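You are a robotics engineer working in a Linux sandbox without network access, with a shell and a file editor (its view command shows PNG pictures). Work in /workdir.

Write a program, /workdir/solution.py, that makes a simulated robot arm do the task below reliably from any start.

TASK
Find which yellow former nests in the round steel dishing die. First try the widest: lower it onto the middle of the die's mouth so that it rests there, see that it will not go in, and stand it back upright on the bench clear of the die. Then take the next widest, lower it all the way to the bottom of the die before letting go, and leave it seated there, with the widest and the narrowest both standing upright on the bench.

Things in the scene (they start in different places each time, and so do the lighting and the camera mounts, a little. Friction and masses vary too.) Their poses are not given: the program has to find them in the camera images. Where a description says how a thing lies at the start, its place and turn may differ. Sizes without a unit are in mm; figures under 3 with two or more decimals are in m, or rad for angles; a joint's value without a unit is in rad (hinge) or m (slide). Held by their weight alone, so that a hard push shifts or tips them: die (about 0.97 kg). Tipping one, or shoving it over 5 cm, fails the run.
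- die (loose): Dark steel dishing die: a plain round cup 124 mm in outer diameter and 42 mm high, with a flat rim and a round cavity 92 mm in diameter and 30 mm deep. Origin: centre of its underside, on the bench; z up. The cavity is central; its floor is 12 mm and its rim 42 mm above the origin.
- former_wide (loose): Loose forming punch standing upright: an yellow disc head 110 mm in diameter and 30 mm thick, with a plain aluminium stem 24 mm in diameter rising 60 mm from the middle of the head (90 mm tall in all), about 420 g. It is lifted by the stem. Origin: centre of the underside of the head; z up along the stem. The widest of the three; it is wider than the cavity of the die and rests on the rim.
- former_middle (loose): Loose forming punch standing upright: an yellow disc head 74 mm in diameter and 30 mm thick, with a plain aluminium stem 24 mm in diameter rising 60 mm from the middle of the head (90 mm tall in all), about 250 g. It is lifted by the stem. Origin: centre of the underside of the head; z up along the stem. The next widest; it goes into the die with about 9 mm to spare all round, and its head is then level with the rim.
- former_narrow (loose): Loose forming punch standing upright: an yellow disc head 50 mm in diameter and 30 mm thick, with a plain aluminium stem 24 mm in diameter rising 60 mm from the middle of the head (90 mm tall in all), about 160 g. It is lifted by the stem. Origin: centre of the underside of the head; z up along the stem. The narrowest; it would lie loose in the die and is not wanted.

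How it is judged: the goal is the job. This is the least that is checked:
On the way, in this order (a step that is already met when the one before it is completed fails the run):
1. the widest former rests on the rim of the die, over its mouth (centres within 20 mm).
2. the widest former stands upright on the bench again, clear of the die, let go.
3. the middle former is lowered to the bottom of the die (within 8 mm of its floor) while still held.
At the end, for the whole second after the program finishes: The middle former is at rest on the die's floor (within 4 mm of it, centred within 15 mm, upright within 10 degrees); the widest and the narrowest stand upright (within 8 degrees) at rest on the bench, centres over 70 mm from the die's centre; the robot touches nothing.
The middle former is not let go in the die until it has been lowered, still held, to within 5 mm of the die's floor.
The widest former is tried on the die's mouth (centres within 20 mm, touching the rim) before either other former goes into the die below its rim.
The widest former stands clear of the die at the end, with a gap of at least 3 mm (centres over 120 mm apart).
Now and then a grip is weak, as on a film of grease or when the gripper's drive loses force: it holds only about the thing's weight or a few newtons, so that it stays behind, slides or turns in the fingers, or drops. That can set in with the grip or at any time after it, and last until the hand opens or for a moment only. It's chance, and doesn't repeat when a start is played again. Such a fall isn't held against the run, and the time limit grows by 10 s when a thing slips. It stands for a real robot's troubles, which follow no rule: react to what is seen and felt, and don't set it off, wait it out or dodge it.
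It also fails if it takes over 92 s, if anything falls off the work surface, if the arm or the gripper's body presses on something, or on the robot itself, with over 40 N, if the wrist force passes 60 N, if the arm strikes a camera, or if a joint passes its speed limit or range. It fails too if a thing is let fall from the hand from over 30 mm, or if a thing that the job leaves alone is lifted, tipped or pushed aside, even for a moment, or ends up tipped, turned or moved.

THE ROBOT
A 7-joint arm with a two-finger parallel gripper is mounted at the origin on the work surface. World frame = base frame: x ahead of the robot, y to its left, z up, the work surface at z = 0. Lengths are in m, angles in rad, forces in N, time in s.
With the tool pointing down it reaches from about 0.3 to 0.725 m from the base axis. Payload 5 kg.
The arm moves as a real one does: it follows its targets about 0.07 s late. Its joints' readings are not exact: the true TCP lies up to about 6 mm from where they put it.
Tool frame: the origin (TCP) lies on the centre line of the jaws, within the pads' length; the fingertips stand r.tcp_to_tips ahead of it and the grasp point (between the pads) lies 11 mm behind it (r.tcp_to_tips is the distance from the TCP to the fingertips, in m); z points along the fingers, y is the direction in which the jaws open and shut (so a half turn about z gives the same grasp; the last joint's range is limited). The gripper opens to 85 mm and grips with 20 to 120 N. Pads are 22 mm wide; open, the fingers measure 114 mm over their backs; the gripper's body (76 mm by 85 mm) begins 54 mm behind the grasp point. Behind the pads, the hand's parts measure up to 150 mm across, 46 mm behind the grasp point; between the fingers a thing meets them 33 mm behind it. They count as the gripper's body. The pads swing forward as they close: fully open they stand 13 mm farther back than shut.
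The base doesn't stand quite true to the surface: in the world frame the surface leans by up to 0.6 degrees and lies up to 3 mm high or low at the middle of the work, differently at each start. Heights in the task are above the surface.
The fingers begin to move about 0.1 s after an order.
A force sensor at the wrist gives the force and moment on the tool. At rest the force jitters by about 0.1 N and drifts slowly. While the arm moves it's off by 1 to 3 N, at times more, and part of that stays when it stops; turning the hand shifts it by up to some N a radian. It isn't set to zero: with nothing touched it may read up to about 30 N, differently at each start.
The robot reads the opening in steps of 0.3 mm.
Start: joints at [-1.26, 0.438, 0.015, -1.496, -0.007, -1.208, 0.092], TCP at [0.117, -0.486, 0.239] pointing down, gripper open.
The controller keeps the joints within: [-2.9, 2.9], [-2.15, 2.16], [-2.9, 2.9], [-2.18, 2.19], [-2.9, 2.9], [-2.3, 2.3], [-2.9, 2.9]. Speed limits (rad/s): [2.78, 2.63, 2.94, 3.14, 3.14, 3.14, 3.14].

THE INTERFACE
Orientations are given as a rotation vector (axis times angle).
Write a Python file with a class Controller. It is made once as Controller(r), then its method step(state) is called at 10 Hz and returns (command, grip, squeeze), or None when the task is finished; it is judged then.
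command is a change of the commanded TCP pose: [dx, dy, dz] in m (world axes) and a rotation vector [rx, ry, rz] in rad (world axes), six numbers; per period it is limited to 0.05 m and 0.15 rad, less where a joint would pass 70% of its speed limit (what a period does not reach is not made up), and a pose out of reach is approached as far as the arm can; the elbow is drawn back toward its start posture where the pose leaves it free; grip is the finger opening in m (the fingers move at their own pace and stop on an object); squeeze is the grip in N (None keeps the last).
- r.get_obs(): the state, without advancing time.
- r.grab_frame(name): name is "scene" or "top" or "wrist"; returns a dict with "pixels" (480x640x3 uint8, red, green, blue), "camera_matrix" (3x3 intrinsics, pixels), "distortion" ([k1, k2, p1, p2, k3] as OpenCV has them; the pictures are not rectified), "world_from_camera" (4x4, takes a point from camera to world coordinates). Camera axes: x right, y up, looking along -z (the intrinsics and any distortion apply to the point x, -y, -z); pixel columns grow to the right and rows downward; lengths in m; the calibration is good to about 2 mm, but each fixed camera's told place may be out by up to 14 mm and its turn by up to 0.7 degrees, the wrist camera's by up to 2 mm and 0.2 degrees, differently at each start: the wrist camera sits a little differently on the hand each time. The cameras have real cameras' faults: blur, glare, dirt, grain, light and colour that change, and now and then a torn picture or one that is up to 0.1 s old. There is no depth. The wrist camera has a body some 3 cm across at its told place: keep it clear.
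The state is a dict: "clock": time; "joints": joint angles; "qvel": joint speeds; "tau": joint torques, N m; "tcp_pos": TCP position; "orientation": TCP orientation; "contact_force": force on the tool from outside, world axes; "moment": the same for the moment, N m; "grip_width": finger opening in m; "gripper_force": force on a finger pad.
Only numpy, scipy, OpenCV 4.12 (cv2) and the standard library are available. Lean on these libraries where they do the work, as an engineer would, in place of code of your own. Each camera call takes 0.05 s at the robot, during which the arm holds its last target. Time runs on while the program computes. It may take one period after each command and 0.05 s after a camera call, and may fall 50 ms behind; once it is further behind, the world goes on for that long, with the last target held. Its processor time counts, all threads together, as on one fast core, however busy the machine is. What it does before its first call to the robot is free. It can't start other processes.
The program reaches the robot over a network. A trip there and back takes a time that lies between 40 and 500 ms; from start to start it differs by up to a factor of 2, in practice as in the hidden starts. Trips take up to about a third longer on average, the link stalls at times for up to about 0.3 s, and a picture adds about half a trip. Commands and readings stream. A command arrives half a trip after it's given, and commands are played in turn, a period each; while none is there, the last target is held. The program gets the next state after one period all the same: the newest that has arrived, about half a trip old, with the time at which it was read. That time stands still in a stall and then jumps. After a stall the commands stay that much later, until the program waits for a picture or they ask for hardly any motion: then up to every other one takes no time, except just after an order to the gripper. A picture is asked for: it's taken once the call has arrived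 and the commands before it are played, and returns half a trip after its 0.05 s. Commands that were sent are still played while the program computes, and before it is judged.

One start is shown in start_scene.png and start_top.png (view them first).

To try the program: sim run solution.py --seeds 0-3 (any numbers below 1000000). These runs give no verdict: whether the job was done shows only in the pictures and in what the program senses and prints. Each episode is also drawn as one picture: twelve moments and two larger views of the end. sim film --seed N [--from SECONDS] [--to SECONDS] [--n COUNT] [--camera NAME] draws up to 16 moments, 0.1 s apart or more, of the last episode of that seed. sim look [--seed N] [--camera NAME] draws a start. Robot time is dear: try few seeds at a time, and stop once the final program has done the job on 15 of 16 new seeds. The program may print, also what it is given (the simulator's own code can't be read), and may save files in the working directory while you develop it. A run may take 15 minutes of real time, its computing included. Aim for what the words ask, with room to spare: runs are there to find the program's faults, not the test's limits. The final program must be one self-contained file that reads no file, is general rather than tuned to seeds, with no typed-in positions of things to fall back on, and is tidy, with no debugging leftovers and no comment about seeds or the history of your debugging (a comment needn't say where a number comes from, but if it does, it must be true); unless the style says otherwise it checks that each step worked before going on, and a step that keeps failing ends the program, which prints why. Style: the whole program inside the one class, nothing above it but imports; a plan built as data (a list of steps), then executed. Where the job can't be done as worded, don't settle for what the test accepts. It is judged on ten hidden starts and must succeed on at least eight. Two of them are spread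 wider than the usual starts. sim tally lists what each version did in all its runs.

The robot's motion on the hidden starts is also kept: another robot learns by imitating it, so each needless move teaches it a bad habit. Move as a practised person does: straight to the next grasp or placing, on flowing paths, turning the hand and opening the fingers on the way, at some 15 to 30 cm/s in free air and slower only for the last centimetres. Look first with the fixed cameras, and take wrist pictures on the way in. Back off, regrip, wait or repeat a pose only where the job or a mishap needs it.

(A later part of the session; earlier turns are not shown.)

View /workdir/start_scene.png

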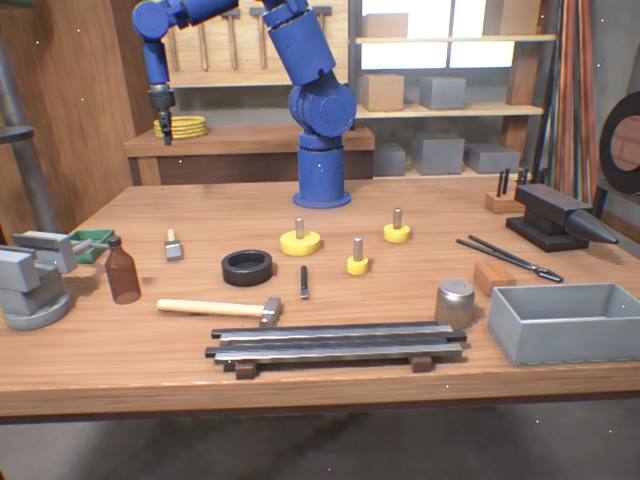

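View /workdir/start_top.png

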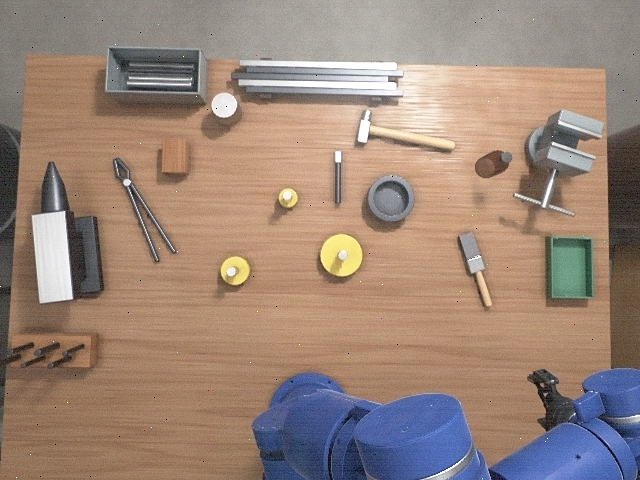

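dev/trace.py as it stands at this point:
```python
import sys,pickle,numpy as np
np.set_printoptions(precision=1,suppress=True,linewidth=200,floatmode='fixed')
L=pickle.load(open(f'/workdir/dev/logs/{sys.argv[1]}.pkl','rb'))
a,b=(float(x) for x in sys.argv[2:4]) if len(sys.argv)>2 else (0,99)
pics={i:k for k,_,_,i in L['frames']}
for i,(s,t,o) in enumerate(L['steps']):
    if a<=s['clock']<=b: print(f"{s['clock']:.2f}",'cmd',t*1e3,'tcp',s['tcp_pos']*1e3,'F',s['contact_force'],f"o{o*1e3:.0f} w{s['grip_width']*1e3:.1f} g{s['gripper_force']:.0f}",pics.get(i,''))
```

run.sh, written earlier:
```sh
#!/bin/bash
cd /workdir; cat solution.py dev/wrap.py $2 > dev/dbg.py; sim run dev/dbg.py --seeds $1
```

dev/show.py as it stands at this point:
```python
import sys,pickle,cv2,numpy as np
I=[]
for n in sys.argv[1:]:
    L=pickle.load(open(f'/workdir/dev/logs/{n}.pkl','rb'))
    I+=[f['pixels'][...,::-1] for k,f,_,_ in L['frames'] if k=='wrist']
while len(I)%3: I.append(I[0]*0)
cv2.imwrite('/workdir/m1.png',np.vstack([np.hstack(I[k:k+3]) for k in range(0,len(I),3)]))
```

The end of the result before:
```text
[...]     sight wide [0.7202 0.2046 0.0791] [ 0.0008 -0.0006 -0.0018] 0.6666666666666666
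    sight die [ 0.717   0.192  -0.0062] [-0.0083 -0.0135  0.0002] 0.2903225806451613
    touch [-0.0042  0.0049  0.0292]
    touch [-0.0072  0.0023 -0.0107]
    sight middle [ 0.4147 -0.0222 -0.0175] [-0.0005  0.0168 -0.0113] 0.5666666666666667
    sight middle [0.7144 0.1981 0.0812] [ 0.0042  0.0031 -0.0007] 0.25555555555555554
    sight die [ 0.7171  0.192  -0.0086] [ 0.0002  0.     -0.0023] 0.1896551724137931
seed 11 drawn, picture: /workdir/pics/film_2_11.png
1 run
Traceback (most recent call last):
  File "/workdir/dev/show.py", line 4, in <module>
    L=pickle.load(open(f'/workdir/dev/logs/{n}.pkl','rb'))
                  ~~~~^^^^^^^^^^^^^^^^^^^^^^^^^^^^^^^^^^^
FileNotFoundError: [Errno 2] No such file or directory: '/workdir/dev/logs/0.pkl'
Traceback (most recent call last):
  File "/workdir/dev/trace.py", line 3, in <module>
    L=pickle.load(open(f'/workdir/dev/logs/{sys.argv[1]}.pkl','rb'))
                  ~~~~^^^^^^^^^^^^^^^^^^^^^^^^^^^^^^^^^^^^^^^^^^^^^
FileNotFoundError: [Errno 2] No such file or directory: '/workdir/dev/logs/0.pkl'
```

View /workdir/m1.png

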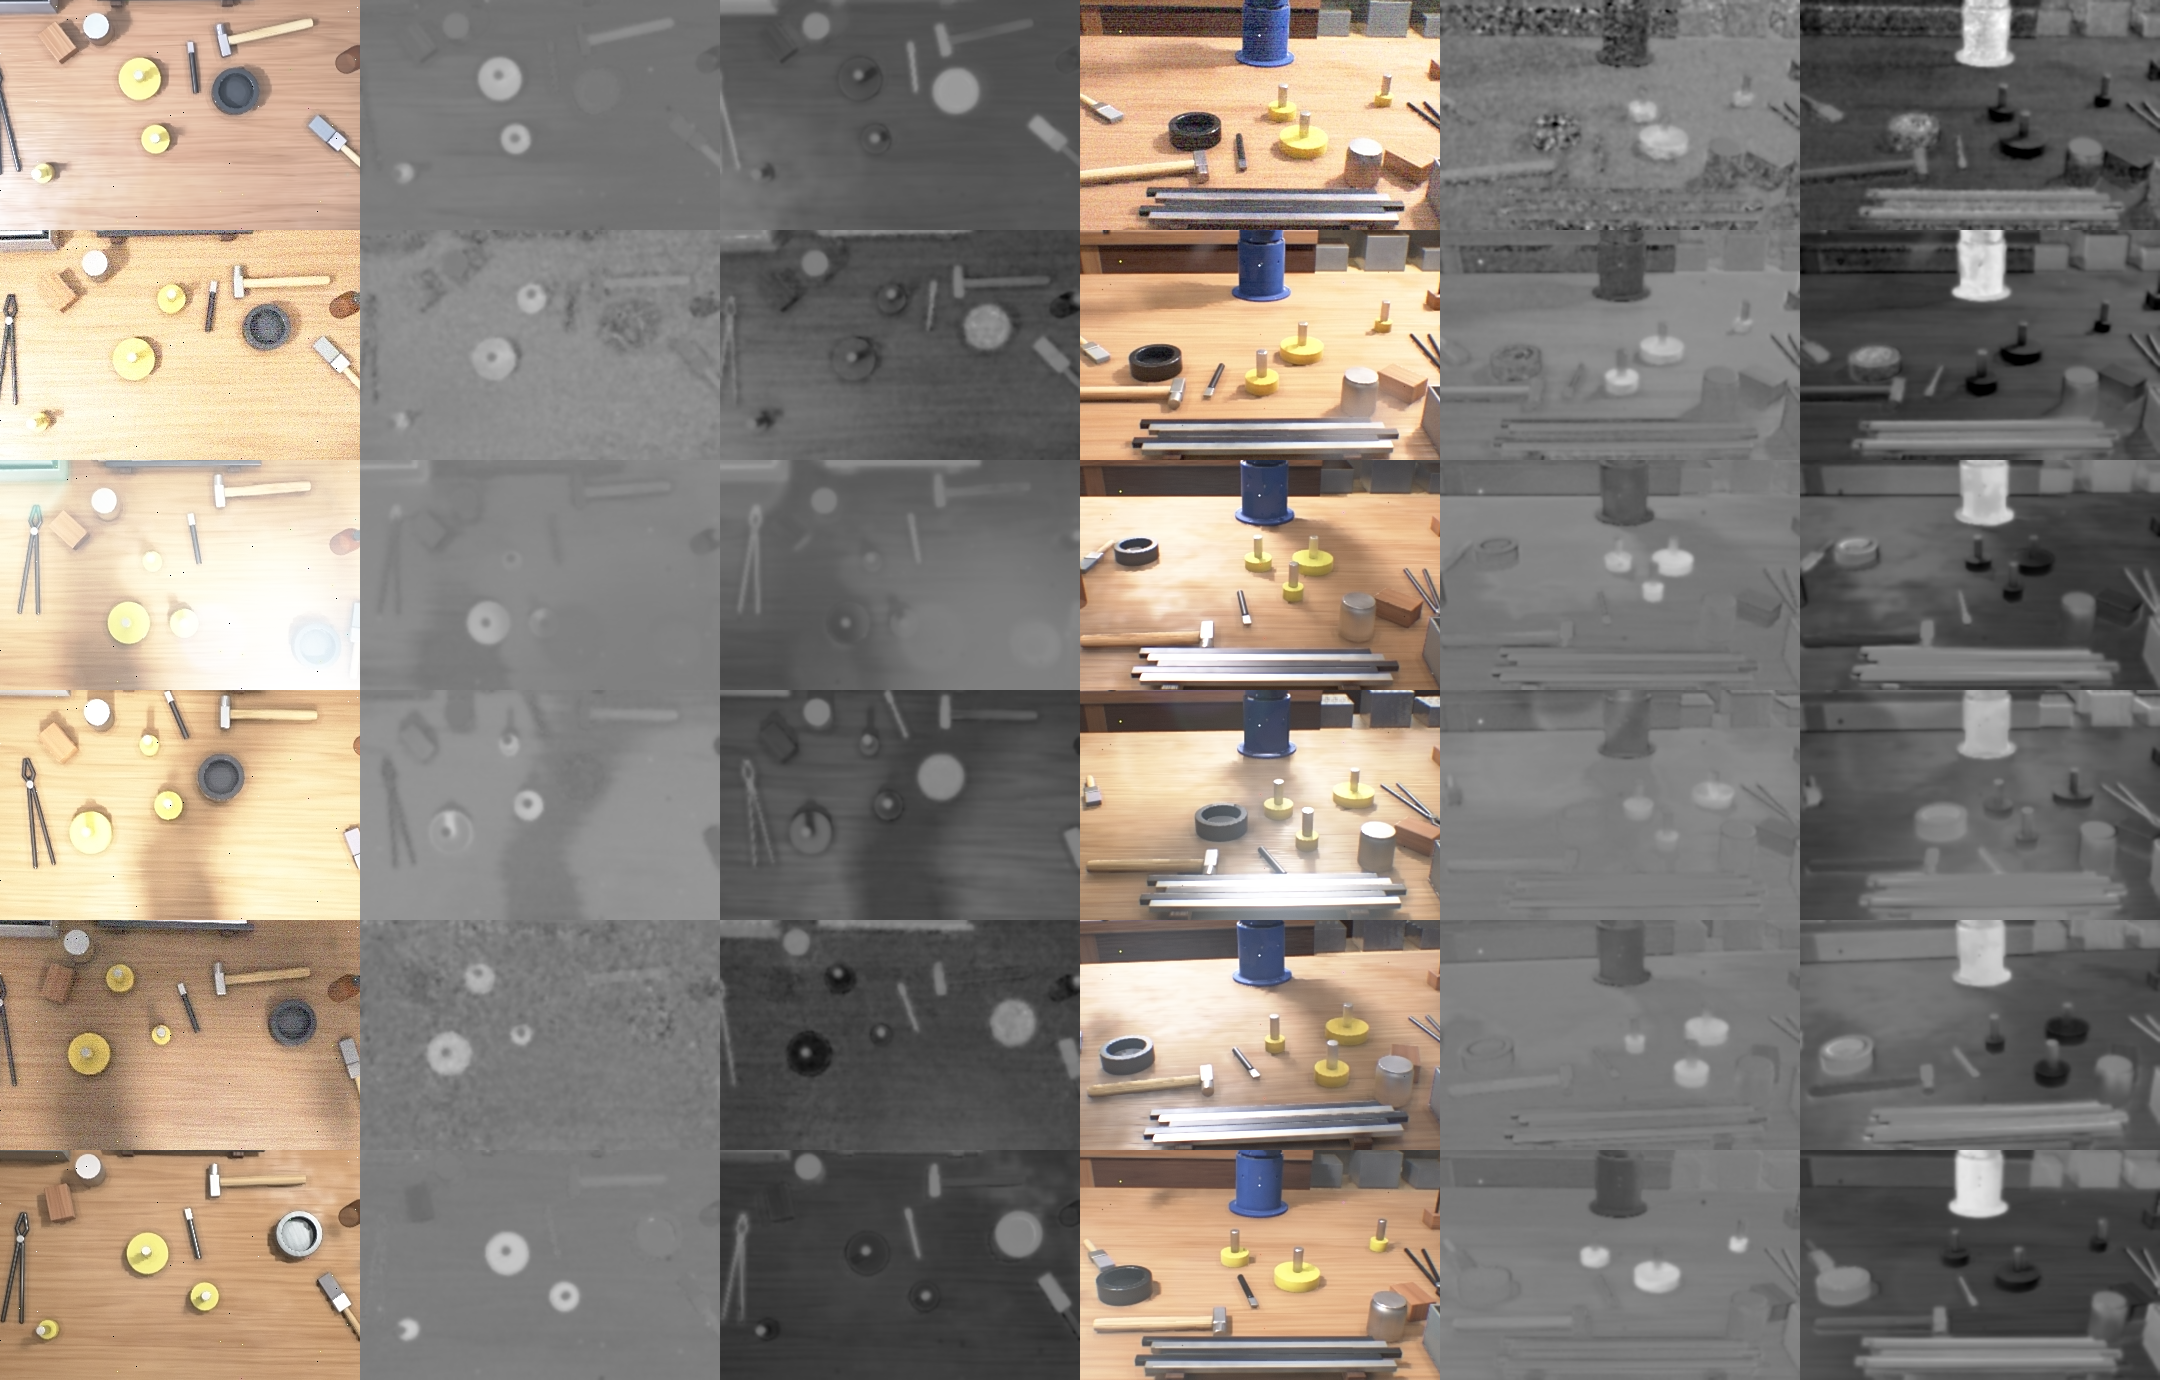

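```bash
cd /workdir; cat > dev/wrap.py <<'E'

import pickle, time, os
class Spy:
    def __init__(s,r,put): s.r=r; s.put=put; s.tcp_to_tips=r.tcp_to_tips
    def get_obs(s): return s.r.get_obs()
    def grab_frame(s,n):
        f=s.r.grab_frame(n); s.put(('frame',n,f,s.r.get_obs())); return f
Base=Controller
class Controller(Base):
    def __init__(s,r):
        np.set_printoptions(precision=4,suppress=True,linewidth=200)
        n=0
        while True:
            try: s.f=open(f'/workdir/dev/logs/{n}.pkl','xb'); break
            except FileExistsError: n+=1
        print('log',n)
        super().__init__(Spy(r,s.put))
    def put(s,x): pickle.dump(x,s.f); s.f.flush()
    def step(s,st):
        try: c=super().step(st)
        except Exception:
            import traceback; print(traceback.format_exc()); c=None
        s.put(('step',st,s.target.copy(),s.opening))
        return c
E
cat > dev/ld.py <<'E'
import pickle
def load(n):
    L={'frames':[],'steps':[]};f=open(f'/workdir/dev/logs/{n}.pkl','rb')
    while True:
        try:x=pickle.load(f)
        except Exception: return L
        if x[0]=='frame': L['frames'].append((*x[1:],len(L['steps'])))
        else: L['steps'].append(x[1:])
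E
sed -i "s/pickle.load(open(f'\/workdir\/dev\/logs\/{n}.pkl','rb'))/load(n)/; 1a from ld import load" dev/show.py
sed -i "s/^L=pickle.*/L=load(sys.argv[1])/; 1a from ld import load" dev/trace.py
echo "from ld import load" >> dev/off.py
cat > dev/only.py <<'E'
B2=Controller
class Controller(B2):
    def __init__(s,r):
        super().__init__(r); s.plan=s.plan[:1]
E
dev/run.sh 1; dev/run.sh 11 dev/only.py;  dev/run.sh 18 dev/only.py; python3 dev/show.py 0; python3 dev/trace.py 0
```

View /workdir/m1.png

```text
seed 1: ran (26.94 s, 0.23 s of it while the program computed)
  peaks (forces smoothed over 0.04 s; joint_speed as a share of its limit): {'wrist_N': 51.24, 'joint_speed': 0.24}
  printed:
    log 0
    die [ 0.5544 -0.0866 -0.    ] 0.9697711 1.5284383
    wide [0.5256 0.1054 0.    ] 0.9486269 1.2937047
    middle [0.3854 0.181  0.    ] 0.881824 1.2640785
    narrow [0.6777 0.0053 0.    ] 0.8596753 1.3254039
    sight wide [ 0.5336  0.0806 -0.0024] [ 0.008  -0.0248 -0.0024] 0.8111111111111111
    sight wide [ 0.565  -0.1109  0.0764] [0.0017 0.0006 0.0003] 0.7333333333333333
    sight die [ 0.5591 -0.1092  0.0147] [-0.0033  0.0022  0.0171] 0.8214285714285714
    touch [ 0.0005 -0.0003 -0.0162]
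    touch [-0.0012 -0.0006  0.0009]
    sight middle [ 0.3889  0.1552 -0.0124] [-0.0012 -0.0031 -0.0271] 0.5222222222222223
    sight middle [ 0.5645 -0.1048  0.0952] [0.0054 0.0018 0.003 ] 0.4111111111111111
    sight die [ 0.559  -0.1095 -0.0036] [-0.0001 -0.0003 -0.0183] 0.48214285714285715
    touch [ 0.0005 -0.0005 -0.0074]
seed 1 drawn, picture: /workdir/pics/film_3_1.png
1 run
seed 11: ran (1.96 s, 0.22 s of it while the program computed)
  peaks (forces smoothed over 0.04 s; joint_speed as a share of its limit): {'wrist_N': 0.02, 'joint_speed': 0.0}
  printed:
    log 1
    die [0.7113 0.2123 0.    ] 0.26331878 0.4645384
    wide [0.4103 0.1289 0.    ] 0.61032003 1.2213387
    middle [ 0.4096 -0.0188  0.    ] 0.100402 0.7020559
    narrow [0.5755 0.0664 0.    ] 0.7259448 1.3928499
1 run
seed 18: ran (1.97 s, 0.23 s of it while the program computed)
  peaks (forces smoothed over 0.04 s; joint_speed as a share of its limit): {'wrist_N': 0.04, 'joint_speed': 0.0}
  printed:
    log 2
    die [ 0.6056 -0.1076 -0.    ] 0.9449588 1.4782324
    wide [0.4546 0.2339 0.    ] 0.38467047 0.81934285
    middle [0.5284 0.029  0.    ] 0.9295964 1.3499532
    narrow [0.6894 0.0854 0.    ] 0.6025261 0.8886795
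1 run
0.00 cmd [ 117.3 -485.0  238.7] tcp [ 116.8 -485.8  238.8] F [ 0.8 -5.3 -2.4] o58 w85.4 g0 scene
0.62 cmd [ 120.0 -481.1  238.4] tcp [ 116.8 -485.8  238.8] F [ 1.1 -5.2 -2.6] o58 w85.4 g0 
0.72 cmd [ 126.5 -471.7  237.6] tcp [ 116.8 -485.8  238.8] F [ 0.8 -5.4 -2.5] o58 w84.0 g0 
0.82 cmd [ 137.2 -456.2  236.3] tcp [ 117.4 -484.4  238.9] F [ 0.3 -5.6 -2.7] o58 w71.1 g0 
0.93 cmd [ 151.2 -436.0  234.7] tcp [ 122.8 -477.2  237.6] F [-0.2 -5.9 -3.4] o58 w58.1 g0 
1.02 cmd [ 166.5 -413.9  232.8] tcp [ 131.7 -463.6  236.3] F [-0.4 -6.2 -2.5] o58 w58.1 g0 
1.12 cmd [ 182.0 -391.5  231.0] tcp [ 144.3 -445.0  235.2] F [-0.5 -5.9 -3.0] o58 w58.1 g0 
1.23 cmd [ 197.5 -369.1  229.1] tcp [ 159.2 -423.2  233.9] F [-0.3 -5.2 -2.3] o58 w58.1 g0 
1.32 cmd [ 213.0 -346.6  227.3] tcp [ 173.9 -400.5  232.6] F [ 1.7 -4.6 -1.7] o58 w58.1 g0 
1.43 cmd [ 228.5 -324.2  225.4] tcp [ 185.8 -381.5  231.8] F [ 3.4 -4.7 -3.2] o58 w58.1 g0 
1.52 cmd [ 244.0 -301.8  223.6] tcp [ 200.1 -360.4  229.6] F [ 0.8 -5.5 -1.8] o58 w58.1 g0 
1.62 cmd [ 259.5 -279.4  221.7] tcp [ 216.6 -336.8  227.3] F [ 0.1 -3.1 -4.1] o58 w58.1 g0 
1.73 cmd [ 275.0 -256.9  219.9] tcp [ 232.6 -314.4  225.7] F [-0.9 -5.6 -2.6] o58 w58.1 g0 
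1.82 cmd [ 290.5 -234.5  218.0] tcp [ 248.1 -292.2  224.0] F [ 1.9 -3.7  0.0] o58 w58.1 g0 
1.93 cmd [ 306.0 -212.1  216.2] tcp [ 263.6 -269.9  222.2] F [ 2.4 -5.5 -1.7] o58 w58.1 g0 
2.02 cmd [ 321.5 -189.7  214.3] tcp [ 277.8 -249.5  220.5] F [ 0.5 -5.1 -3.0] o58 w58.1 g0 
2.12 cmd [ 337.0 -167.3  212.5] tcp [ 294.7 -225.4  218.5] F [ 0.2 -2.5 -2.2] o58 w58.1 g0 
2.23 cmd [ 352.5 -144.8  210.6] tcp [ 311.5 -201.3  216.6] F [ 4.3 -3.9 -3.5] o58 w58.1 g0 
2.33 cmd [ 368.0 -122.4  208.8] tcp [ 325.8 -181.0  215.3] F [ 2.0 -4.6 -1.5] o58 w58.1 g0 
2.43 cmd [ 383.5 -100.0  206.9] tcp [ 342.7 -157.0  215.1] F [ 0.3 -7.0 -2.2] o58 w58.1 g0 
2.51 cmd [399.0 -77.6 205.1] tcp [ 352.6 -140.0  213.8] F [ 0.9 -2.9 -1.1] o58 w58.1 g0 
2.62 cmd [414.5 -55.1 203.2] tcp [ 368.7 -113.8  211.0] F [ 1.4 -3.7 -0.6] o58 w58.1 g0 
2.72 cmd [430.0 -32.7 201.4] tcp [383.5 -93.7 209.4] F [ 1.7 -6.5 -1.1] o58 w58.1 g0 
2.83 cmd [445.6 -10.3 199.5] tcp [401.5 -69.9 207.5] F [ 0.8 -5.1 -1.3] o58 w58.1 g0 
2.92 cmd [461.1  12.1 197.7] tcp [418.8 -47.6 205.7] F [-0.1 -4.9 -1.6] o58 w58.1 g0 
3.02 cmd [476.6  34.5 195.8] tcp [434.0 -27.1 204.2] F [ 1.0 -4.8 -3.5] o58 w58.1 g0 
3.12 cmd [492.1  57.0 193.9] tcp [450.8  -2.9 202.4] F [ 1.1 -5.7 -1.0] o58 w58.1 g0 
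3.23 cmd [507.3  78.9 190.1] tcp [466.4  19.4 200.7] F [ 2.8 -4.0 -4.1] o58 w58.1 g0 
3.33 cmd [520.5  98.0 182.4] tcp [483.4  43.6 198.9] F [-0.1 -4.4 -4.1] o58 w58.1 g0 
3.41 cmd [525.6 105.4 167.1] tcp [495.3  60.4 197.3] F [ 2.4 -5.0 -1.9] o58 w58.1 g0 
3.53 cmd [525.6 105.4 155.7] tcp [514.4  87.4 191.4] F [-2.7 -4.1 -2.3] o58 w58.1 g0 
3.62 cmd [525.6 105.4 151.0] tcp [521.9 102.7 181.2] F [ 1.6 -4.3 -3.6] o58 w58.1 g0 
3.73 cmd [525.6 105.4 150.0] tcp [525.0 112.1 165.9] F [ 2.4 -2.0 -4.0] o58 w58.1 g0 
3.83 cmd [525.7 105.0 149.2] tcp [525.1 107.7 155.9] F [ 1.1 -4.4 -3.5] o58 w58.1 g0 wrist
4.09 cmd [526.5 102.5 145.0] tcp [524.4 101.7 151.4] F [ 1.0 -3.7 -2.6] o58 w58.1 g0 
4.20 cmd [528.3  97.0 135.5] tcp [524.2 103.9 150.5] F [ 0.7 -4.4 -2.3] o58 w58.1 g0 
4.30 cmd [530.8  89.3 121.6] tcp [526.1 104.8 148.3] F [ 1.5 -3.5 -2.0] o58 w58.1 g0 
4.40 cmd [532.7  83.4 105.1] tcp [528.8 100.2 141.6] F [ 0.5 -3.4 -0.4] o58 w58.1 g0 
4.49 cmd [533.5  80.8  87.7] tcp [533.0  94.5 131.5] F [ 1.3 -3.0 -0.8] o58 w58.1 g0 
4.60 cmd [533.6  80.6  71.6] tcp [535.5  88.8 114.1] F [ 2.6 -4.8 -1.0] o58 w58.1 g0 
4.71 cmd [533.6  80.6  60.4] tcp [535.9  83.3  94.3] F [ 2.4 -6.7 -2.7] o58 w58.1 g0 
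4.80 cmd [533.6  80.6  55.6] tcp [535.8  80.2  78.3] F [ 1.0 -4.7 -1.8] o58 w58.1 g0 
4.90 cmd [533.6  80.6  54.6] tcp [534.7  79.8  64.0] F [ 0.9 -4.2 -2.8] o58 w58.1 g0 
5.01 cmd [533.6  80.6  54.6] tcp [533.4  80.1  55.4] F [ 0.4 -4.2 -2.7] o0 w58.1 g0 
5.10 cmd [533.6  80.6  54.6] tcp [533.6  79.9  54.2] F [ 1.0 -3.7 -2.6] o0 w58.1 g0 
5.21 cmd [533.6  80.6  54.6] tcp [532.7  79.9  54.3] F [ 1.3 -4.0 -2.5] o0 w55.6 g0 
5.31 cmd [533.6  80.6  54.6] tcp [531.5  79.5  54.3] F [ 0.8 -4.1 -2.4] o0 w41.2 g0 
5.41 cmd [533.6  80.6  54.6] tcp [531.8  79.5  55.0] F [ 0.6 -4.5 -3.1] o0 w25.9 g0 
5.50 cmd [533.6  80.6  55.5] tcp [533.1  79.9  55.9] F [ 1.0 -4.5 -6.5] o0 w23.4 g26 
5.59 cmd [533.6  80.6  60.1] tcp [533.6  80.2  55.7] F [ 1.3 -3.9 -6.7] o0 w23.4 g26 
5.70 cmd [533.6  80.6  71.2] tcp [533.7  80.4  55.4] F [ 0.6 -4.4 -6.3] o0 w23.4 g26 
5.78 cmd [533.6  80.6  89.5] tcp [534.6  80.8  56.1] F [ 1.2 -4.0 -7.2] o0 w23.4 g26 
5.90 cmd [533.6  80.6 113.5] tcp [531.4  80.3  60.0] F [-0.4 -3.8 -8.4] o0 w23.4 g26 
6.00 cmd [533.9  78.1 139.8] tcp [530.5  80.1  73.9] F [-0.8 -5.8 -7.0] o0 w23.4 g26 
6.10 cmd [535.8  65.9 163.3] tcp [531.6  80.3  96.5] F [ 0.6 -3.6 -6.7] o0 w23.4 g26 
6.19 cmd [539.1  43.5 177.3] tcp [532.8  79.9 121.1] F [ 1.1 -1.6 -6.6] o0 w23.4 g26 
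6.29 cmd [543.1  17.4 181.8] tcp [534.7  76.9 148.1] F [ 2.3 -3.7 -6.4] o0 w23.4 g26 
6.41 cmd [547.1  -9.2 182.0] tcp [539.3  61.6 172.6] F [ 1.9 -1.1 -3.8] o0 w23.4 g26 
6.50 cmd [551.0 -35.8 182.0] tcp [543.6  38.3 181.8] F [ 1.7 -4.8 -8.6] o0 w23.4 g26 
6.60 cmd [555.0 -62.4 181.3] tcp [548.0   9.2 186.7] F [ 0.6 -4.1 -7.3] o0 w23.4 g26 
6.70 cmd [558.9 -88.3 177.5] tcp [551.7 -18.9 187.2] F [-1.5 -8.1 -5.3] o0 w23.4 g26 
6.80 cmd [ 562.0 -108.5  165.9] tcp [555.7 -45.5 186.2] F [-0.5 -3.2 -9.4] o0 w23.4 g26 
6.88 cmd [ 562.4 -111.4  148.2] tcp [559.5 -67.4 184.7] F [ 2.0 -4.4 -6.9] o0 w23.4 g26 
7.00 cmd [ 562.4 -111.4  137.1] tcp [562.7 -96.0 177.6] F [ 1.1 -5.5 -5.9] o0 w23.4 g26 
7.10 cmd [ 562.4 -111.4  132.5] tcp [ 565.5 -111.4  163.2] F [ 1.6 -5.8 -5.1] o0 w23.4 g26 
7.20 cmd [ 562.4 -111.4  131.6] tcp [ 565.2 -113.4  146.5] F [-0.1 -4.4 -8.1] o0 w23.4 g26 
7.31 cmd [ 562.1 -111.3  130.7] tcp [ 562.2 -112.2  135.2] F [ 0.0 -5.0 -7.6] o0 w23.4 g26 wrist
7.57 cmd [ 560.8 -110.9  126.8] tcp [ 563.4 -111.4  133.1] F [ 0.7 -4.5 -6.7] o0 w23.4 g26 
7.67 cmd [ 558.8 -110.2  120.8] tcp [ 563.3 -111.4  132.7] F [ 1.1 -5.2 -6.4] o0 w23.4 g26 
7.77 cmd [ 557.4 -109.8  118.5] tcp [ 562.8 -111.1  130.7] F [ 1.6 -4.9 -5.3] o0 w23.4 g26 
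7.87 cmd [ 557.4 -109.8  119.4] tcp [ 560.8 -111.0  125.5] F [ 0.8 -4.3 -6.5] o0 w23.4 g26 
7.96 cmd [ 557.4 -109.8  118.4] tcp [ 557.3 -110.9  120.2] F [ 1.2 -4.3 -6.7] o0 w23.4 g26 
8.07 cmd [ 557.4 -109.8  117.4] tcp [ 556.1 -110.1  118.3] F [ 1.5 -3.9 -6.3] o0 w23.4 g26 
8.18 cmd [ 557.4 -109.8  116.4] tcp [ 556.0 -110.1  118.3] F [ 1.2 -4.3 -6.3] o0 w23.4 g26 
8.26 cmd [ 557.4 -109.8  115.4] tcp [ 556.7 -110.2  118.3] F [ 1.1 -4.6 -6.5] o0 w23.4 g26 
8.38 cmd [ 557.4 -109.8  114.4] tcp [ 557.7 -110.3  118.3] F [ 0.9 -4.5 -6.1] o0 w23.4 g26 
8.47 cmd [ 557.4 -109.8  113.4] tcp [ 558.2 -110.3  117.7] F [ 1.3 -4.6 -6.8] o0 w23.4 g26 
8.57 cmd [ 557.4 -109.8  112.4] tcp [ 558.5 -110.3  116.4] F [ 1.2 -4.4 -6.7] o0 w23.4 g26 
8.66 cmd [ 557.4 -109.8  111.4] tcp [ 557.9 -110.2  114.9] F [ 0.6 -4.4 -6.9] o0 w23.4 g26 
8.78 cmd [ 557.4 -109.8  110.4] tcp [ 557.4 -110.1  113.4] F [ 1.1 -4.5 -6.9] o0 w23.4 g26 
8.86 cmd [ 557.4 -109.8  109.4] tcp [ 557.5 -110.0  112.6] F [ 1.0 -4.8 -6.5] o0 w23.4 g26 
8.97 cmd [ 557.4 -109.8  108.4] tcp [ 557.5 -110.0  111.6] F [ 1.1 -4.7 -6.5] o0 w23.4 g26 
9.05 cmd [ 557.4 -109.8  107.4] tcp [ 557.5 -110.0  110.7] F [ 1.4 -4.5 -6.9] o0 w23.4 g26 
9.17 cmd [ 557.4 -109.8  106.4] tcp [ 557.4 -109.9  109.5] F [ 1.0 -4.7 -6.6] o0 w23.4 g26 
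9.27 cmd [ 557.4 -109.8  105.4] tcp [ 557.4 -109.9  108.5] F [ 1.3 -4.2 -6.5] o0 w23.4 g26 
9.37 cmd [ 557.4 -109.8  104.4] tcp [ 557.4 -109.8  107.4] F [ 1.2 -4.7 -6.4] o0 w23.4 g26 
9.46 cmd [ 557.4 -109.8  103.4] tcp [ 557.4 -109.8  106.5] F [ 1.1 -4.3 -7.1] o0 w23.4 g26 
9.57 cmd [ 557.4 -109.8  102.4] tcp [ 557.4 -109.7  105.4] F [ 1.3 -4.4 -6.3] o0 w23.4 g26 
9.66 cmd [ 557.4 -109.8  101.4] tcp [ 557.4 -109.7  104.5] F [ 0.9 -4.8 -6.4] o0 w23.4 g26 
9.77 cmd [ 557.4 -109.8  100.4] tcp [ 557.4 -109.6  103.4] F [ 1.4 -4.4 -6.1] o0 w23.4 g26 
9.86 cmd [ 557.4 -109.8   99.4] tcp [ 557.4 -109.6  102.5] F [ 1.2 -4.5 -6.3] o0 w23.4 g26 
9.97 cmd [ 557.4 -109.8   98.4] tcp [ 557.4 -109.6  101.4] F [ 0.9 -4.5 -6.9] o0 w23.4 g26 
10.07 cmd [ 557.4 -109.8   97.4] tcp [ 557.5 -109.8  100.4] F [ 1.5 -4.5 -6.7] o0 w23.4 g26 
10.17 cmd [ 557.4 -109.8   96.4] tcp [ 557.5 -109.9   99.4] F [ 1.0 -4.3 -5.9] o0 w23.4 g26 
10.27 cmd [ 557.4 -109.8   95.4] tcp [ 557.5 -109.8   98.4] F [ 1.6 -4.7 -6.3] o0 w23.4 g26 
10.36 cmd [ 557.4 -109.8   94.4] tcp [ 557.5 -109.8   97.5] F [ 1.4 -3.2 -0.3] o0 w23.4 g27 
10.47 cmd [ 557.4 -109.8   94.4] tcp [ 557.9 -110.0   97.2] F [-1.2 -0.5 18.0] o0 w23.4 g30 
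10.57 cmd [ 557.4 -109.8   94.4] tcp [ 558.2 -110.3   97.1] F [-4.7 -0.4 30.1] o0 w23.4 g31 
10.67 cmd [ 557.4 -109.8   94.4] tcp [ 558.4 -110.4   97.1] F [-5.9  0.2 37.3] o0 w23.4 g31 
10.77 cmd [ 557.4 -109.8   94.4] tcp [ 558.4 -110.4   97.1] F [-5.7 -0.2 37.0] o0 w23.4 g31 
10.87 cmd [ 557.4 -109.8   94.4] tcp [ 558.4 -110.4   97.1] F [-6.1 -0.1 36.9] o0 w23.4 g31 
10.96 cmd [ 557.4 -109.8   94.4] tcp [ 558.4 -110.4   97.1] F [-5.7  0.2 37.2] o0 w23.4 g31 
11.07 cmd [ 557.4 -109.8   94.4] tcp [ 558.4 -110.4   97.1] F [-5.9 -0.1 37.1] o0 w23.4 g31 
11.17 cmd [ 557.4 -109.8   94.4] tcp [ 558.4 -110.4   97.1] F [-5.6 -0.3 37.1] o0 w23.4 g31 
11.27 cmd [ 557.4 -109.8   94.4] tcp [ 558.4 -110.4   97.1] F [-5.9 -0.1 36.9] o0 w23.4 g31 
11.37 cmd [ 557.4 -109.8   95.3] tcp [ 558.4 -110.4   97.1] F [-5.8 -0.1 37.1] o0 w23.4 g31 
11.47 cmd [ 557.4 -109.8   99.9] tcp [ 558.4 -110.4   97.1] F [-5.7 -0.1 37.0] o0 w23.4 g31 
11.55 cmd [ 557.4 -109.8  110.9] tcp [ 558.4 -110.4   97.1] F [-5.7  0.0 37.2] o0 w23.4 g31 
11.66 cmd [ 557.4 -109.8  129.0] tcp [ 558.4 -110.4   97.1] F [-5.7 -0.1 37.3] o0 w23.4 g31 
11.77 cmd [ 557.1 -107.4  152.6] tcp [ 555.9 -110.2   98.1] F [ 2.0 -4.0 -7.0] o0 w23.4 g26 
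11.87 cmd [554.8 -90.7 172.0] tcp [ 550.9 -110.2  107.7] F [-1.0 -3.8 -7.1] o0 w23.4 g26 
11.97 cmd [551.5 -65.6 180.2] tcp [ 551.9 -110.0  130.7] F [ 1.8 -7.7 -6.4] o0 w23.4 g26 
12.07 cmd [547.9 -39.2 182.0] tcp [ 553.3 -106.0  153.0] F [ 2.9 -5.0 -7.2] o0 w23.4 g26 
12.17 cmd [544.3 -12.7 182.0] tcp [554.1 -89.8 171.7] F [ 1.7 -4.6 -6.0] o0 w23.4 g26 
12.27 cmd [540.8  13.8 181.9] tcp [553.0 -62.9 179.8] F [ 2.2 -3.0 -6.7] o0 w23.4 g26 
12.37 cmd [537.2  40.2 179.2] tcp [546.0 -34.0 179.6] F [ 0.9 -5.2 -7.1] o0 w23.4 g26 
12.47 cmd [534.0  64.4 169.1] tcp [540.6  -6.9 178.2] F [ 0.1 -3.7 -5.7] o0 w23.4 g26 
12.57 cmd [532.0  78.7 147.7] tcp [537.9  19.4 177.3] F [ 1.9 -4.3 -5.2] o0 w23.4 g26 
12.67 cmd [531.9  80.0 123.9] tcp [535.9  45.4 173.3] F [ 2.0 -4.7 -4.4] o0 w23.4 g26 
12.76 cmd [531.9  80.0 105.8] tcp [535.5  66.3 165.1] F [ 0.1 -3.7 -2.1] o0 w23.4 g26 
12.87 cmd [531.9  80.0  94.8] tcp [534.2  79.7 143.0] F [ 2.3 -3.2 -6.6] o0 w23.4 g26 
12.97 cmd [531.9  80.0  90.3] tcp [532.0  81.7 118.2] F [ 1.0 -4.1 -6.0] o0 w23.4 g26 
13.07 cmd [531.9  80.0  89.3] tcp [530.6  81.7 100.0] F [ 0.6 -4.0 -7.7] o0 w23.4 g26 
13.18 cmd [531.9  80.0  88.4] tcp [531.1  79.7  91.1] F [ 0.8 -3.4 -6.9] o0 w23.4 g26 wrist
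13.46 cmd [532.0  79.8  83.8] tcp [532.4  78.7  90.3] F [ 1.2 -4.1 -6.5] o0 w23.4 g26 
13.56 cmd [532.1  79.6  74.8] tcp [532.7  79.5  90.2] F [ 0.9 -4.0 -6.2] o0 w23.4 g26 
13.67 cmd [532.1  79.5  65.9] tcp [534.1  80.0  88.5] F [ 1.8 -4.1 -5.9] o0 w23.4 g26 
13.76 cmd [532.1  79.5  61.3] tcp [534.7  79.6  82.0] F [ 2.1 -4.4 -5.4] o0 w23.4 g26 
13.86 cmd [532.1  79.5  60.3] tcp [532.7  78.9  70.6] F [ 1.7 -4.2 -8.2] o0 w23.4 g26 
13.96 cmd [532.1  79.5  59.3] tcp [530.6  78.7  61.3] F [ 0.3 -3.4 -7.1] o0 w23.4 g26 
14.04 cmd [532.1  79.5  58.3] tcp [530.3  78.8  58.5] F [ 1.1 -4.4 -6.9] o0 w23.4 g26 
14.16 cmd [532.1  79.5  57.3] tcp [530.8  78.9  58.5] F [ 1.2 -4.0 -6.2] o0 w23.4 g26 
14.26 cmd [532.1  79.5  56.3] tcp [531.2  78.9  58.6] F [ 1.0 -4.6 -6.2] o0 w23.4 g26 
14.36 cmd [532.1  79.5  55.3] tcp [531.6  79.0  58.7] F [ 0.7 -4.2 -6.3] o0 w23.4 g26 
14.44 cmd [532.1  79.5  54.3] tcp [531.7  79.0  58.2] F [ 0.8 -3.9 -7.0] o0 w23.4 g26 
14.56 cmd [532.1  79.5  53.3] tcp [531.1  78.9  56.3] F [ 0.9 -3.6 -6.9] o0 w23.4 g26 
14.66 cmd [532.1  79.5  53.3] tcp [530.9  78.9  55.2] F [-9.5  1.0 44.8] o0 w23.4 g31 
14.76 cmd [532.1  79.5  53.3] tcp [531.3  78.8  55.3] F [-7.0 -0.8 32.8] o0 w23.4 g30 
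14.85 cmd [532.1  79.5  53.3] tcp [531.3  78.8  55.2] F [-10.4  -1.3  41.9] o0 w23.4 g31 
14.97 cmd [532.1  79.5  53.3] tcp [531.4  78.8  55.2] F [-7.9 -0.8 37.2] o0 w23.4 g31 
15.06 cmd [532.1  79.5  53.3] tcp [531.4  78.8  55.2] F [-8.5 -0.8 38.3] o58 w23.4 g31 
15.16 cmd [532.1  79.5  53.3] tcp [531.4  78.8  55.2] F [-9.2 -0.8 38.8] o58 w23.4 g31 
15.26 cmd [532.1  79.5  53.3] tcp [531.4  78.8  55.2] F [-1.1 -3.3 10.9] o58 w24.0 g7 
15.36 cmd [532.1  79.5  54.3] tcp [531.6  78.9  54.1] F [ 1.4 -4.4 -2.2] o58 w37.8 g0 
15.46 cmd [532.1  79.5  58.9] tcp [530.9  78.8  53.2] F [ 1.0 -4.2 -2.2] o58 w52.7 g0 
15.53 cmd [532.1  79.5  70.0] tcp [531.0  78.9  53.2] F [ 0.8 -4.0 -2.5] o58 w57.8 g0 
15.66 cmd [532.1  79.5  88.4] tcp [532.9  79.4  54.1] F [ 0.7 -3.8 -2.6] o58 w58.1 g0 
15.77 cmd [531.9  79.6 112.4] tcp [530.1  78.8  58.5] F [ 0.9 -3.4 -5.1] o58 w58.1 g0 
15.86 cmd [524.7  83.6 137.3] tcp [529.5  78.3  71.8] F [-0.0 -4.5 -3.4] o58 w58.1 g0 
15.95 cmd [506.3  93.9 153.4] tcp [530.3  77.6  92.4] F [ 1.7 -4.9 -2.4] o58 w58.1 g0 
16.06 cmd [483.4 106.6 159.3] tcp [529.6  77.0 120.7] F [ 1.0 -6.2 -4.7] o58 w58.1 g0 
16.17 cmd [459.9 119.6 160.0] tcp [523.0  82.5 146.6] F [ 2.0 -2.5 -0.6] o58 w58.1 g0 
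16.26 cmd [436.7 132.5 159.9] tcp [504.7  94.6 158.9] F [ 3.0 -3.3 -1.1] o58 w58.1 g0 
16.36 cmd [415.6 144.2 159.4] tcp [476.5 110.7 162.3] F [ 0.1 -3.0 -2.1] o58 w58.1 g0 
16.46 cmd [399.6 153.1 158.1] tcp [451.9 125.5 161.8] F [ 0.6 -3.6 -3.5] o58 w58.1 g0 
16.56 cmd [390.3 158.2 155.5] tcp [429.1 137.7 161.1] F [ 0.6 -4.3 -4.4] o58 w58.1 g0 
16.66 cmd [390.1 158.3 150.9] tcp [409.8 148.5 160.6] F [-0.2 -4.9 -2.4] o58 w58.1 g0 
16.77 cmd [390.1 158.3 150.0] tcp [395.7 157.4 159.3] F [ 0.6 -3.9 -1.8] o58 w58.1 g0 
16.86 cmd [390.1 158.3 149.2] tcp [390.9 160.7 156.6] F [ 0.4 -3.7 -3.0] o58 w58.1 g0 wrist
17.16 cmd [390.0 158.0 145.1] tcp [391.6 158.0 151.6] F [ 1.3 -3.6 -2.2] o58 w58.1 g0 
17.25 cmd [389.8 157.5 135.6] tcp [391.0 158.0 150.8] F [ 0.8 -3.8 -2.6] o58 w58.1 g0 
17.35 cmd [389.4 156.6 121.4] tcp [391.6 157.6 148.5] F [ 1.0 -4.4 -3.0] o58 w58.1 g0 
17.45 cmd [389.2 155.9 105.4] tcp [391.9 157.0 141.6] F [ 1.1 -3.8 -0.7] o58 w58.1 g0 
17.52 cmd [389.0 155.4  89.2] tcp [391.4 156.6 133.7] F [ 1.9 -3.5 -2.2] o58 w58.1 g0 
17.65 cmd [388.9 155.2  73.2] tcp [389.9 155.5 112.8] F [ 0.1 -4.6 -2.3] o58 w58.1 g0 
17.75 cmd [388.9 155.2  59.0] tcp [389.2 154.6  96.0] F [ 0.2 -3.6 -1.4] o58 w58.1 g0 
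17.85 cmd [388.9 155.2  49.4] tcp [388.9 154.1  79.7] F [ 2.0 -3.9 -2.0] o58 w58.1 g0 
17.94 cmd [388.9 155.2  45.4] tcp [388.5 153.9  65.6] F [ 2.5 -3.3 -2.8] o58 w58.1 g0 
18.05 cmd [388.9 155.2  44.6] tcp [387.7 153.5  52.0] F [ 1.5 -3.3 -2.6] o58 w58.1 g0 
18.15 cmd [388.9 155.2  44.6] tcp [387.4 153.6  45.2] F [ 1.1 -3.9 -3.1] o0 w58.1 g0 
18.25 cmd [388.9 155.2  44.6] tcp [387.8 154.0  44.0] F [ 1.3 -4.3 -1.7] o0 w58.1 g0 
18.35 cmd [388.9 155.2  44.6] tcp [387.6 154.0  44.1] F [ 1.3 -4.1 -2.4] o0 w55.6 g0 
18.44 cmd [388.9 155.2  44.6] tcp [387.2 153.9  44.3] F [ 1.0 -3.9 -2.0] o0 w42.3 g0 
18.55 cmd [388.9 155.2  44.6] tcp [386.9 153.7  44.4] F [ 2.9 -8.6  0.4] o0 w25.9 g1 
18.65 cmd [388.9 155.2  45.5] tcp [387.2 153.9  44.7] F [ 0.6 -4.2 -5.3] o0 w23.1 g25 
18.73 cmd [388.9 155.2  50.3] tcp [388.2 154.5  45.2] F [ 0.9 -4.8 -4.9] o0 w23.1 g25 
18.85 cmd [388.9 155.2  61.7] tcp [389.5 155.2  45.9] F [ 1.3 -3.6 -4.9] o0 w23.1 g25 
18.95 cmd [388.9 155.2  80.5] tcp [389.3 155.0  46.7] F [ 1.7 -3.8 -6.2] o0 w23.1 g25 
19.05 cmd [388.9 155.2 105.1] tcp [386.2 153.4  52.4] F [ 0.2 -3.9 -7.0] o0 w23.1 g25 
19.16 cmd [389.7 153.9 132.0] tcp [386.2 153.4  69.8] F [-0.7 -5.9 -7.0] o0 w23.1 g25 
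19.25 cmd [395.0 145.7 157.3] tcp [387.0 153.8  91.4] F [ 2.7 -4.8 -4.8] o0 w23.1 g25 
19.34 cmd [406.2 128.4 174.6] tcp [388.3 153.8 116.5] F [-0.0 -4.2 -6.2] o0 w23.1 g25 
19.44 cmd [420.4 106.3 181.4] tcp [391.5 151.6 144.2] F [ 1.6 -4.1 -4.4] o0 w23.1 g25 
19.55 cmd [435.2  83.3 182.0] tcp [400.9 142.1 169.3] F [ 0.2 -3.3 -5.2] o0 w23.1 g25 
19.65 cmd [450.0  60.3 182.0] tcp [415.6 122.8 182.7] F [-0.5 -4.1 -3.3] o0 w23.1 g25 
19.75 cmd [464.7  37.4 182.0] tcp [431.5  98.3 188.0] F [ 0.8 -6.3 -3.7] o0 w23.1 g25 
19.85 cmd [479.5  14.4 182.0] tcp [445.7  73.5 187.3] F [ 0.6 -4.5 -5.7] o0 w23.1 g25 
19.95 cmd [494.3  -8.6 182.0] tcp [460.1  50.2 186.0] F [ 1.1 -4.2 -5.6] o0 w23.1 g25 
20.05 cmd [509.1 -31.5 182.0] tcp [475.0  27.4 185.8] F [-0.2 -3.6 -5.1] o0 w23.1 g25 
20.16 cmd [523.9 -54.5 182.0] tcp [491.3   2.1 186.2] F [-0.2 -2.9 -3.4] o0 w23.1 g25 
20.25 cmd [538.5 -77.1 180.8] tcp [504.7 -20.9 186.8] F [ 2.2 -2.6 -4.8] o0 w23.1 g25 
20.34 cmd [551.6 -97.5 176.9] tcp [517.6 -44.4 187.4] F [ 1.4 -5.4 -5.2] o0 w23.1 g25 
20.45 cmd [ 559.1 -109.1  165.8] tcp [533.5 -68.6 187.0] F [ 3.0 -3.7 -7.4] o0 w23.1 g25 
20.55 cmd [ 559.1 -109.2  154.4] tcp [547.0 -88.2 184.4] F [ 0.8 -4.8 -4.5] o0 w23.1 g25 
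20.66 cmd [ 559.1 -109.2  149.6] tcp [ 558.3 -105.9  176.6] F [ 1.8 -6.0 -4.5] o0 w23.1 g25 
20.75 cmd [ 559.1 -109.2  148.7] tcp [ 559.8 -112.1  164.1] F [ 1.2 -5.8 -5.9] o0 w23.1 g25 
20.85 cmd [ 558.8 -109.3  147.9] tcp [ 559.0 -110.1  153.3] F [ 0.4 -5.2 -6.3] o0 w23.1 g25 wrist
21.13 cmd [ 557.4 -109.9  144.1] tcp [ 559.4 -107.3  149.2] F [ 1.1 -4.2 -5.2] o0 w23.1 g25 
21.23 cmd [ 555.2 -110.7  136.0] tcp [ 559.5 -109.2  149.1] F [ 0.8 -4.7 -5.5] o0 w23.1 g25 
21.33 cmd [ 554.2 -111.1  125.4] tcp [ 558.9 -110.1  146.6] F [ 1.7 -4.4 -4.9] o0 w23.1 g25 
21.43 cmd [ 553.8 -111.3  114.4] tcp [ 557.5 -110.3  142.0] F [ 1.7 -4.6 -4.7] o0 w23.1 g25 
21.52 cmd [ 553.7 -111.3  103.4] tcp [ 555.8 -111.3  135.0] F [ 0.2 -4.5 -4.7] o0 w23.1 g25 
21.63 cmd [ 553.7 -111.3   92.4] tcp [ 554.7 -112.1  123.1] F [ 1.9 -5.2 -5.0] o0 w23.1 g25 
21.73 cmd [ 553.7 -111.3   81.8] tcp [ 554.0 -111.9  111.0] F [ 1.4 -6.2 -2.7] o0 w23.1 g25 
21.83 cmd [ 553.7 -111.3   73.3] tcp [ 553.5 -111.5   97.4] F [ 1.4 -4.7 -4.4] o0 w23.1 g25 
21.93 cmd [ 553.7 -111.3   69.3] tcp [ 553.5 -111.5   87.3] F [ 1.0 -5.1 -5.8] o0 w23.1 g25 
22.03 cmd [ 553.7 -111.3   68.4] tcp [ 553.3 -111.6   76.9] F [ 1.1 -4.2 -5.9] o0 w23.1 g25 
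22.13 cmd [ 553.7 -111.3   67.4] tcp [ 552.9 -111.6   70.2] F [ 1.5 -4.1 -6.2] o0 w23.1 g25 
22.23 cmd [ 553.7 -111.3   66.4] tcp [ 553.0 -111.6   68.0] F [ 1.3 -4.4 -5.3] o0 w23.1 g25 
22.33 cmd [ 553.7 -111.3   65.4] tcp [ 553.6 -111.7   67.6] F [ 1.1 -4.5 -4.7] o0 w23.1 g25 
22.43 cmd [ 553.7 -111.3   64.4] tcp [ 553.7 -111.7   67.0] F [ 1.4 -4.6 -5.3] o0 w23.1 g25 
22.53 cmd [ 553.7 -111.3   63.4] tcp [ 553.7 -111.7   66.3] F [ 1.1 -4.4 -5.0] o0 w23.1 g25 
22.63 cmd [ 553.7 -111.3   62.4] tcp [ 553.9 -111.7   65.7] F [ 0.9 -4.7 -4.8] o0 w23.1 g25 
22.73 cmd [ 553.7 -111.3   61.4] tcp [ 554.1 -111.7   65.1] F [ 1.1 -4.8 -5.2] o0 w23.1 g25 
22.83 cmd [ 553.7 -111.3   60.4] tcp [ 554.3 -111.7   64.6] F [ 1.2 -4.3 -4.9] o0 w23.1 g25 
22.93 cmd [ 553.7 -111.3   59.4] tcp [ 554.3 -111.7   63.5] F [ 1.5 -4.1 -4.7] o0 w23.1 g25 
23.02 cmd [ 553.7 -111.3   58.4] tcp [ 554.0 -111.7   62.0] F [ 1.4 -4.2 -5.1] o0 w23.1 g25 
23.13 cmd [ 553.7 -111.3   57.4] tcp [ 553.7 -111.7   60.3] F [ 0.9 -4.4 -5.5] o0 w23.1 g25 
23.23 cmd [ 553.7 -111.3   56.4] tcp [ 553.7 -111.7   59.3] F [ 1.4 -4.5 -4.9] o0 w23.1 g25 
23.33 cmd [ 553.7 -111.3   55.4] tcp [ 553.7 -111.7   58.4] F [ 0.8 -4.2 -4.7] o0 w23.1 g25 
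23.43 cmd [ 553.7 -111.3   54.4] tcp [ 553.8 -111.7   57.4] F [ 1.0 -4.2 -5.0] o0 w23.1 g25 
23.54 cmd [ 553.7 -111.3   53.4] tcp [ 553.7 -111.7   56.3] F [ 1.1 -4.3 -5.1] o0 w23.1 g25 
23.63 cmd [ 553.7 -111.3   52.4] tcp [ 553.7 -111.7   55.4] F [ 0.9 -3.9 -1.9] o0 w23.1 g25 
23.73 cmd [ 553.7 -111.3   52.4] tcp [ 554.2 -111.8   55.0] F [-1.7 -1.7 16.4] o0 w23.1 g27 
23.83 cmd [ 553.7 -111.3   52.4] tcp [ 554.8 -112.2   55.0] F [-3.0 -1.8 24.7] o0 w23.1 g27 
23.93 cmd [ 553.7 -111.3   52.4] tcp [ 555.2 -112.4   54.9] F [-4.3 -0.7 32.1] o0 w23.4 g28 
24.04 cmd [ 553.7 -111.3   52.4] tcp [ 555.2 -112.4   54.8] F [-4.6  0.2 39.8] o0 w23.4 g29 
24.13 cmd [ 553.7 -111.3   52.4] tcp [ 555.3 -112.5   54.7] F [-7.6  1.0 47.3] o58 w23.4 g29 
24.23 cmd [ 553.7 -111.3   52.4] tcp [ 555.3 -112.5   54.5] F [-4.6  0.7 48.4] o58 w23.4 g29 
24.32 cmd [ 553.7 -111.3   52.4] tcp [ 555.3 -112.5   54.2] F [ 4.4 -5.0  8.1] o58 w23.7 g7 
24.43 cmd [ 553.7 -111.3   53.3] tcp [ 553.9 -111.7   52.9] F [ 1.0 -4.6 -2.6] o58 w38.9 g0 
24.53 cmd [ 553.7 -111.3   57.6] tcp [ 553.5 -111.6   52.5] F [ 1.2 -4.4 -2.6] o58 w53.9 g0 
24.63 cmd [ 553.7 -111.3   67.9] tcp [ 553.6 -111.7   52.5] F [ 1.2 -4.3 -2.4] o58 w58.1 g0 
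24.73 cmd [ 553.7 -111.3   85.0] tcp [ 553.7 -111.7   52.4] F [ 1.6 -4.2 -2.4] o58 w58.1 g0 
24.83 cmd [ 553.7 -111.3  107.2] tcp [ 550.6 -111.2   55.2] F [ 1.1 -3.7 -4.0] o58 w58.1 g0 
24.94 cmd [ 553.7 -111.3  129.4] tcp [ 547.8 -110.8   69.4] F [ 1.1 -4.2 -4.3] o58 w58.1 g0 
25.04 cmd [ 553.7 -111.3  146.5] tcp [ 549.7 -111.2   91.4] F [ 1.2 -4.4 -2.3] o58 w58.1 g0 
25.13 cmd [ 553.7 -111.3  156.8] tcp [ 551.1 -111.4  113.6] F [ 3.2 -3.4 -2.0] o58 w58.1 g0 
25.23 cmd [ 553.7 -111.3  161.1] tcp [ 552.3 -111.5  133.9] F [ 1.3 -4.9 -1.6] o58 w58.1 g0 
25.33 cmd [ 553.7 -111.3  162.0] tcp [ 553.2 -111.6  150.9] F [ 1.2 -4.3 -1.6] o58 w58.1 g0 
25.42 cmd [ 553.7 -111.3  162.0] tcp [ 553.4 -111.6  158.1] F [ 0.8 -4.1 -1.2] o58 w58.1 g0 wrist
```

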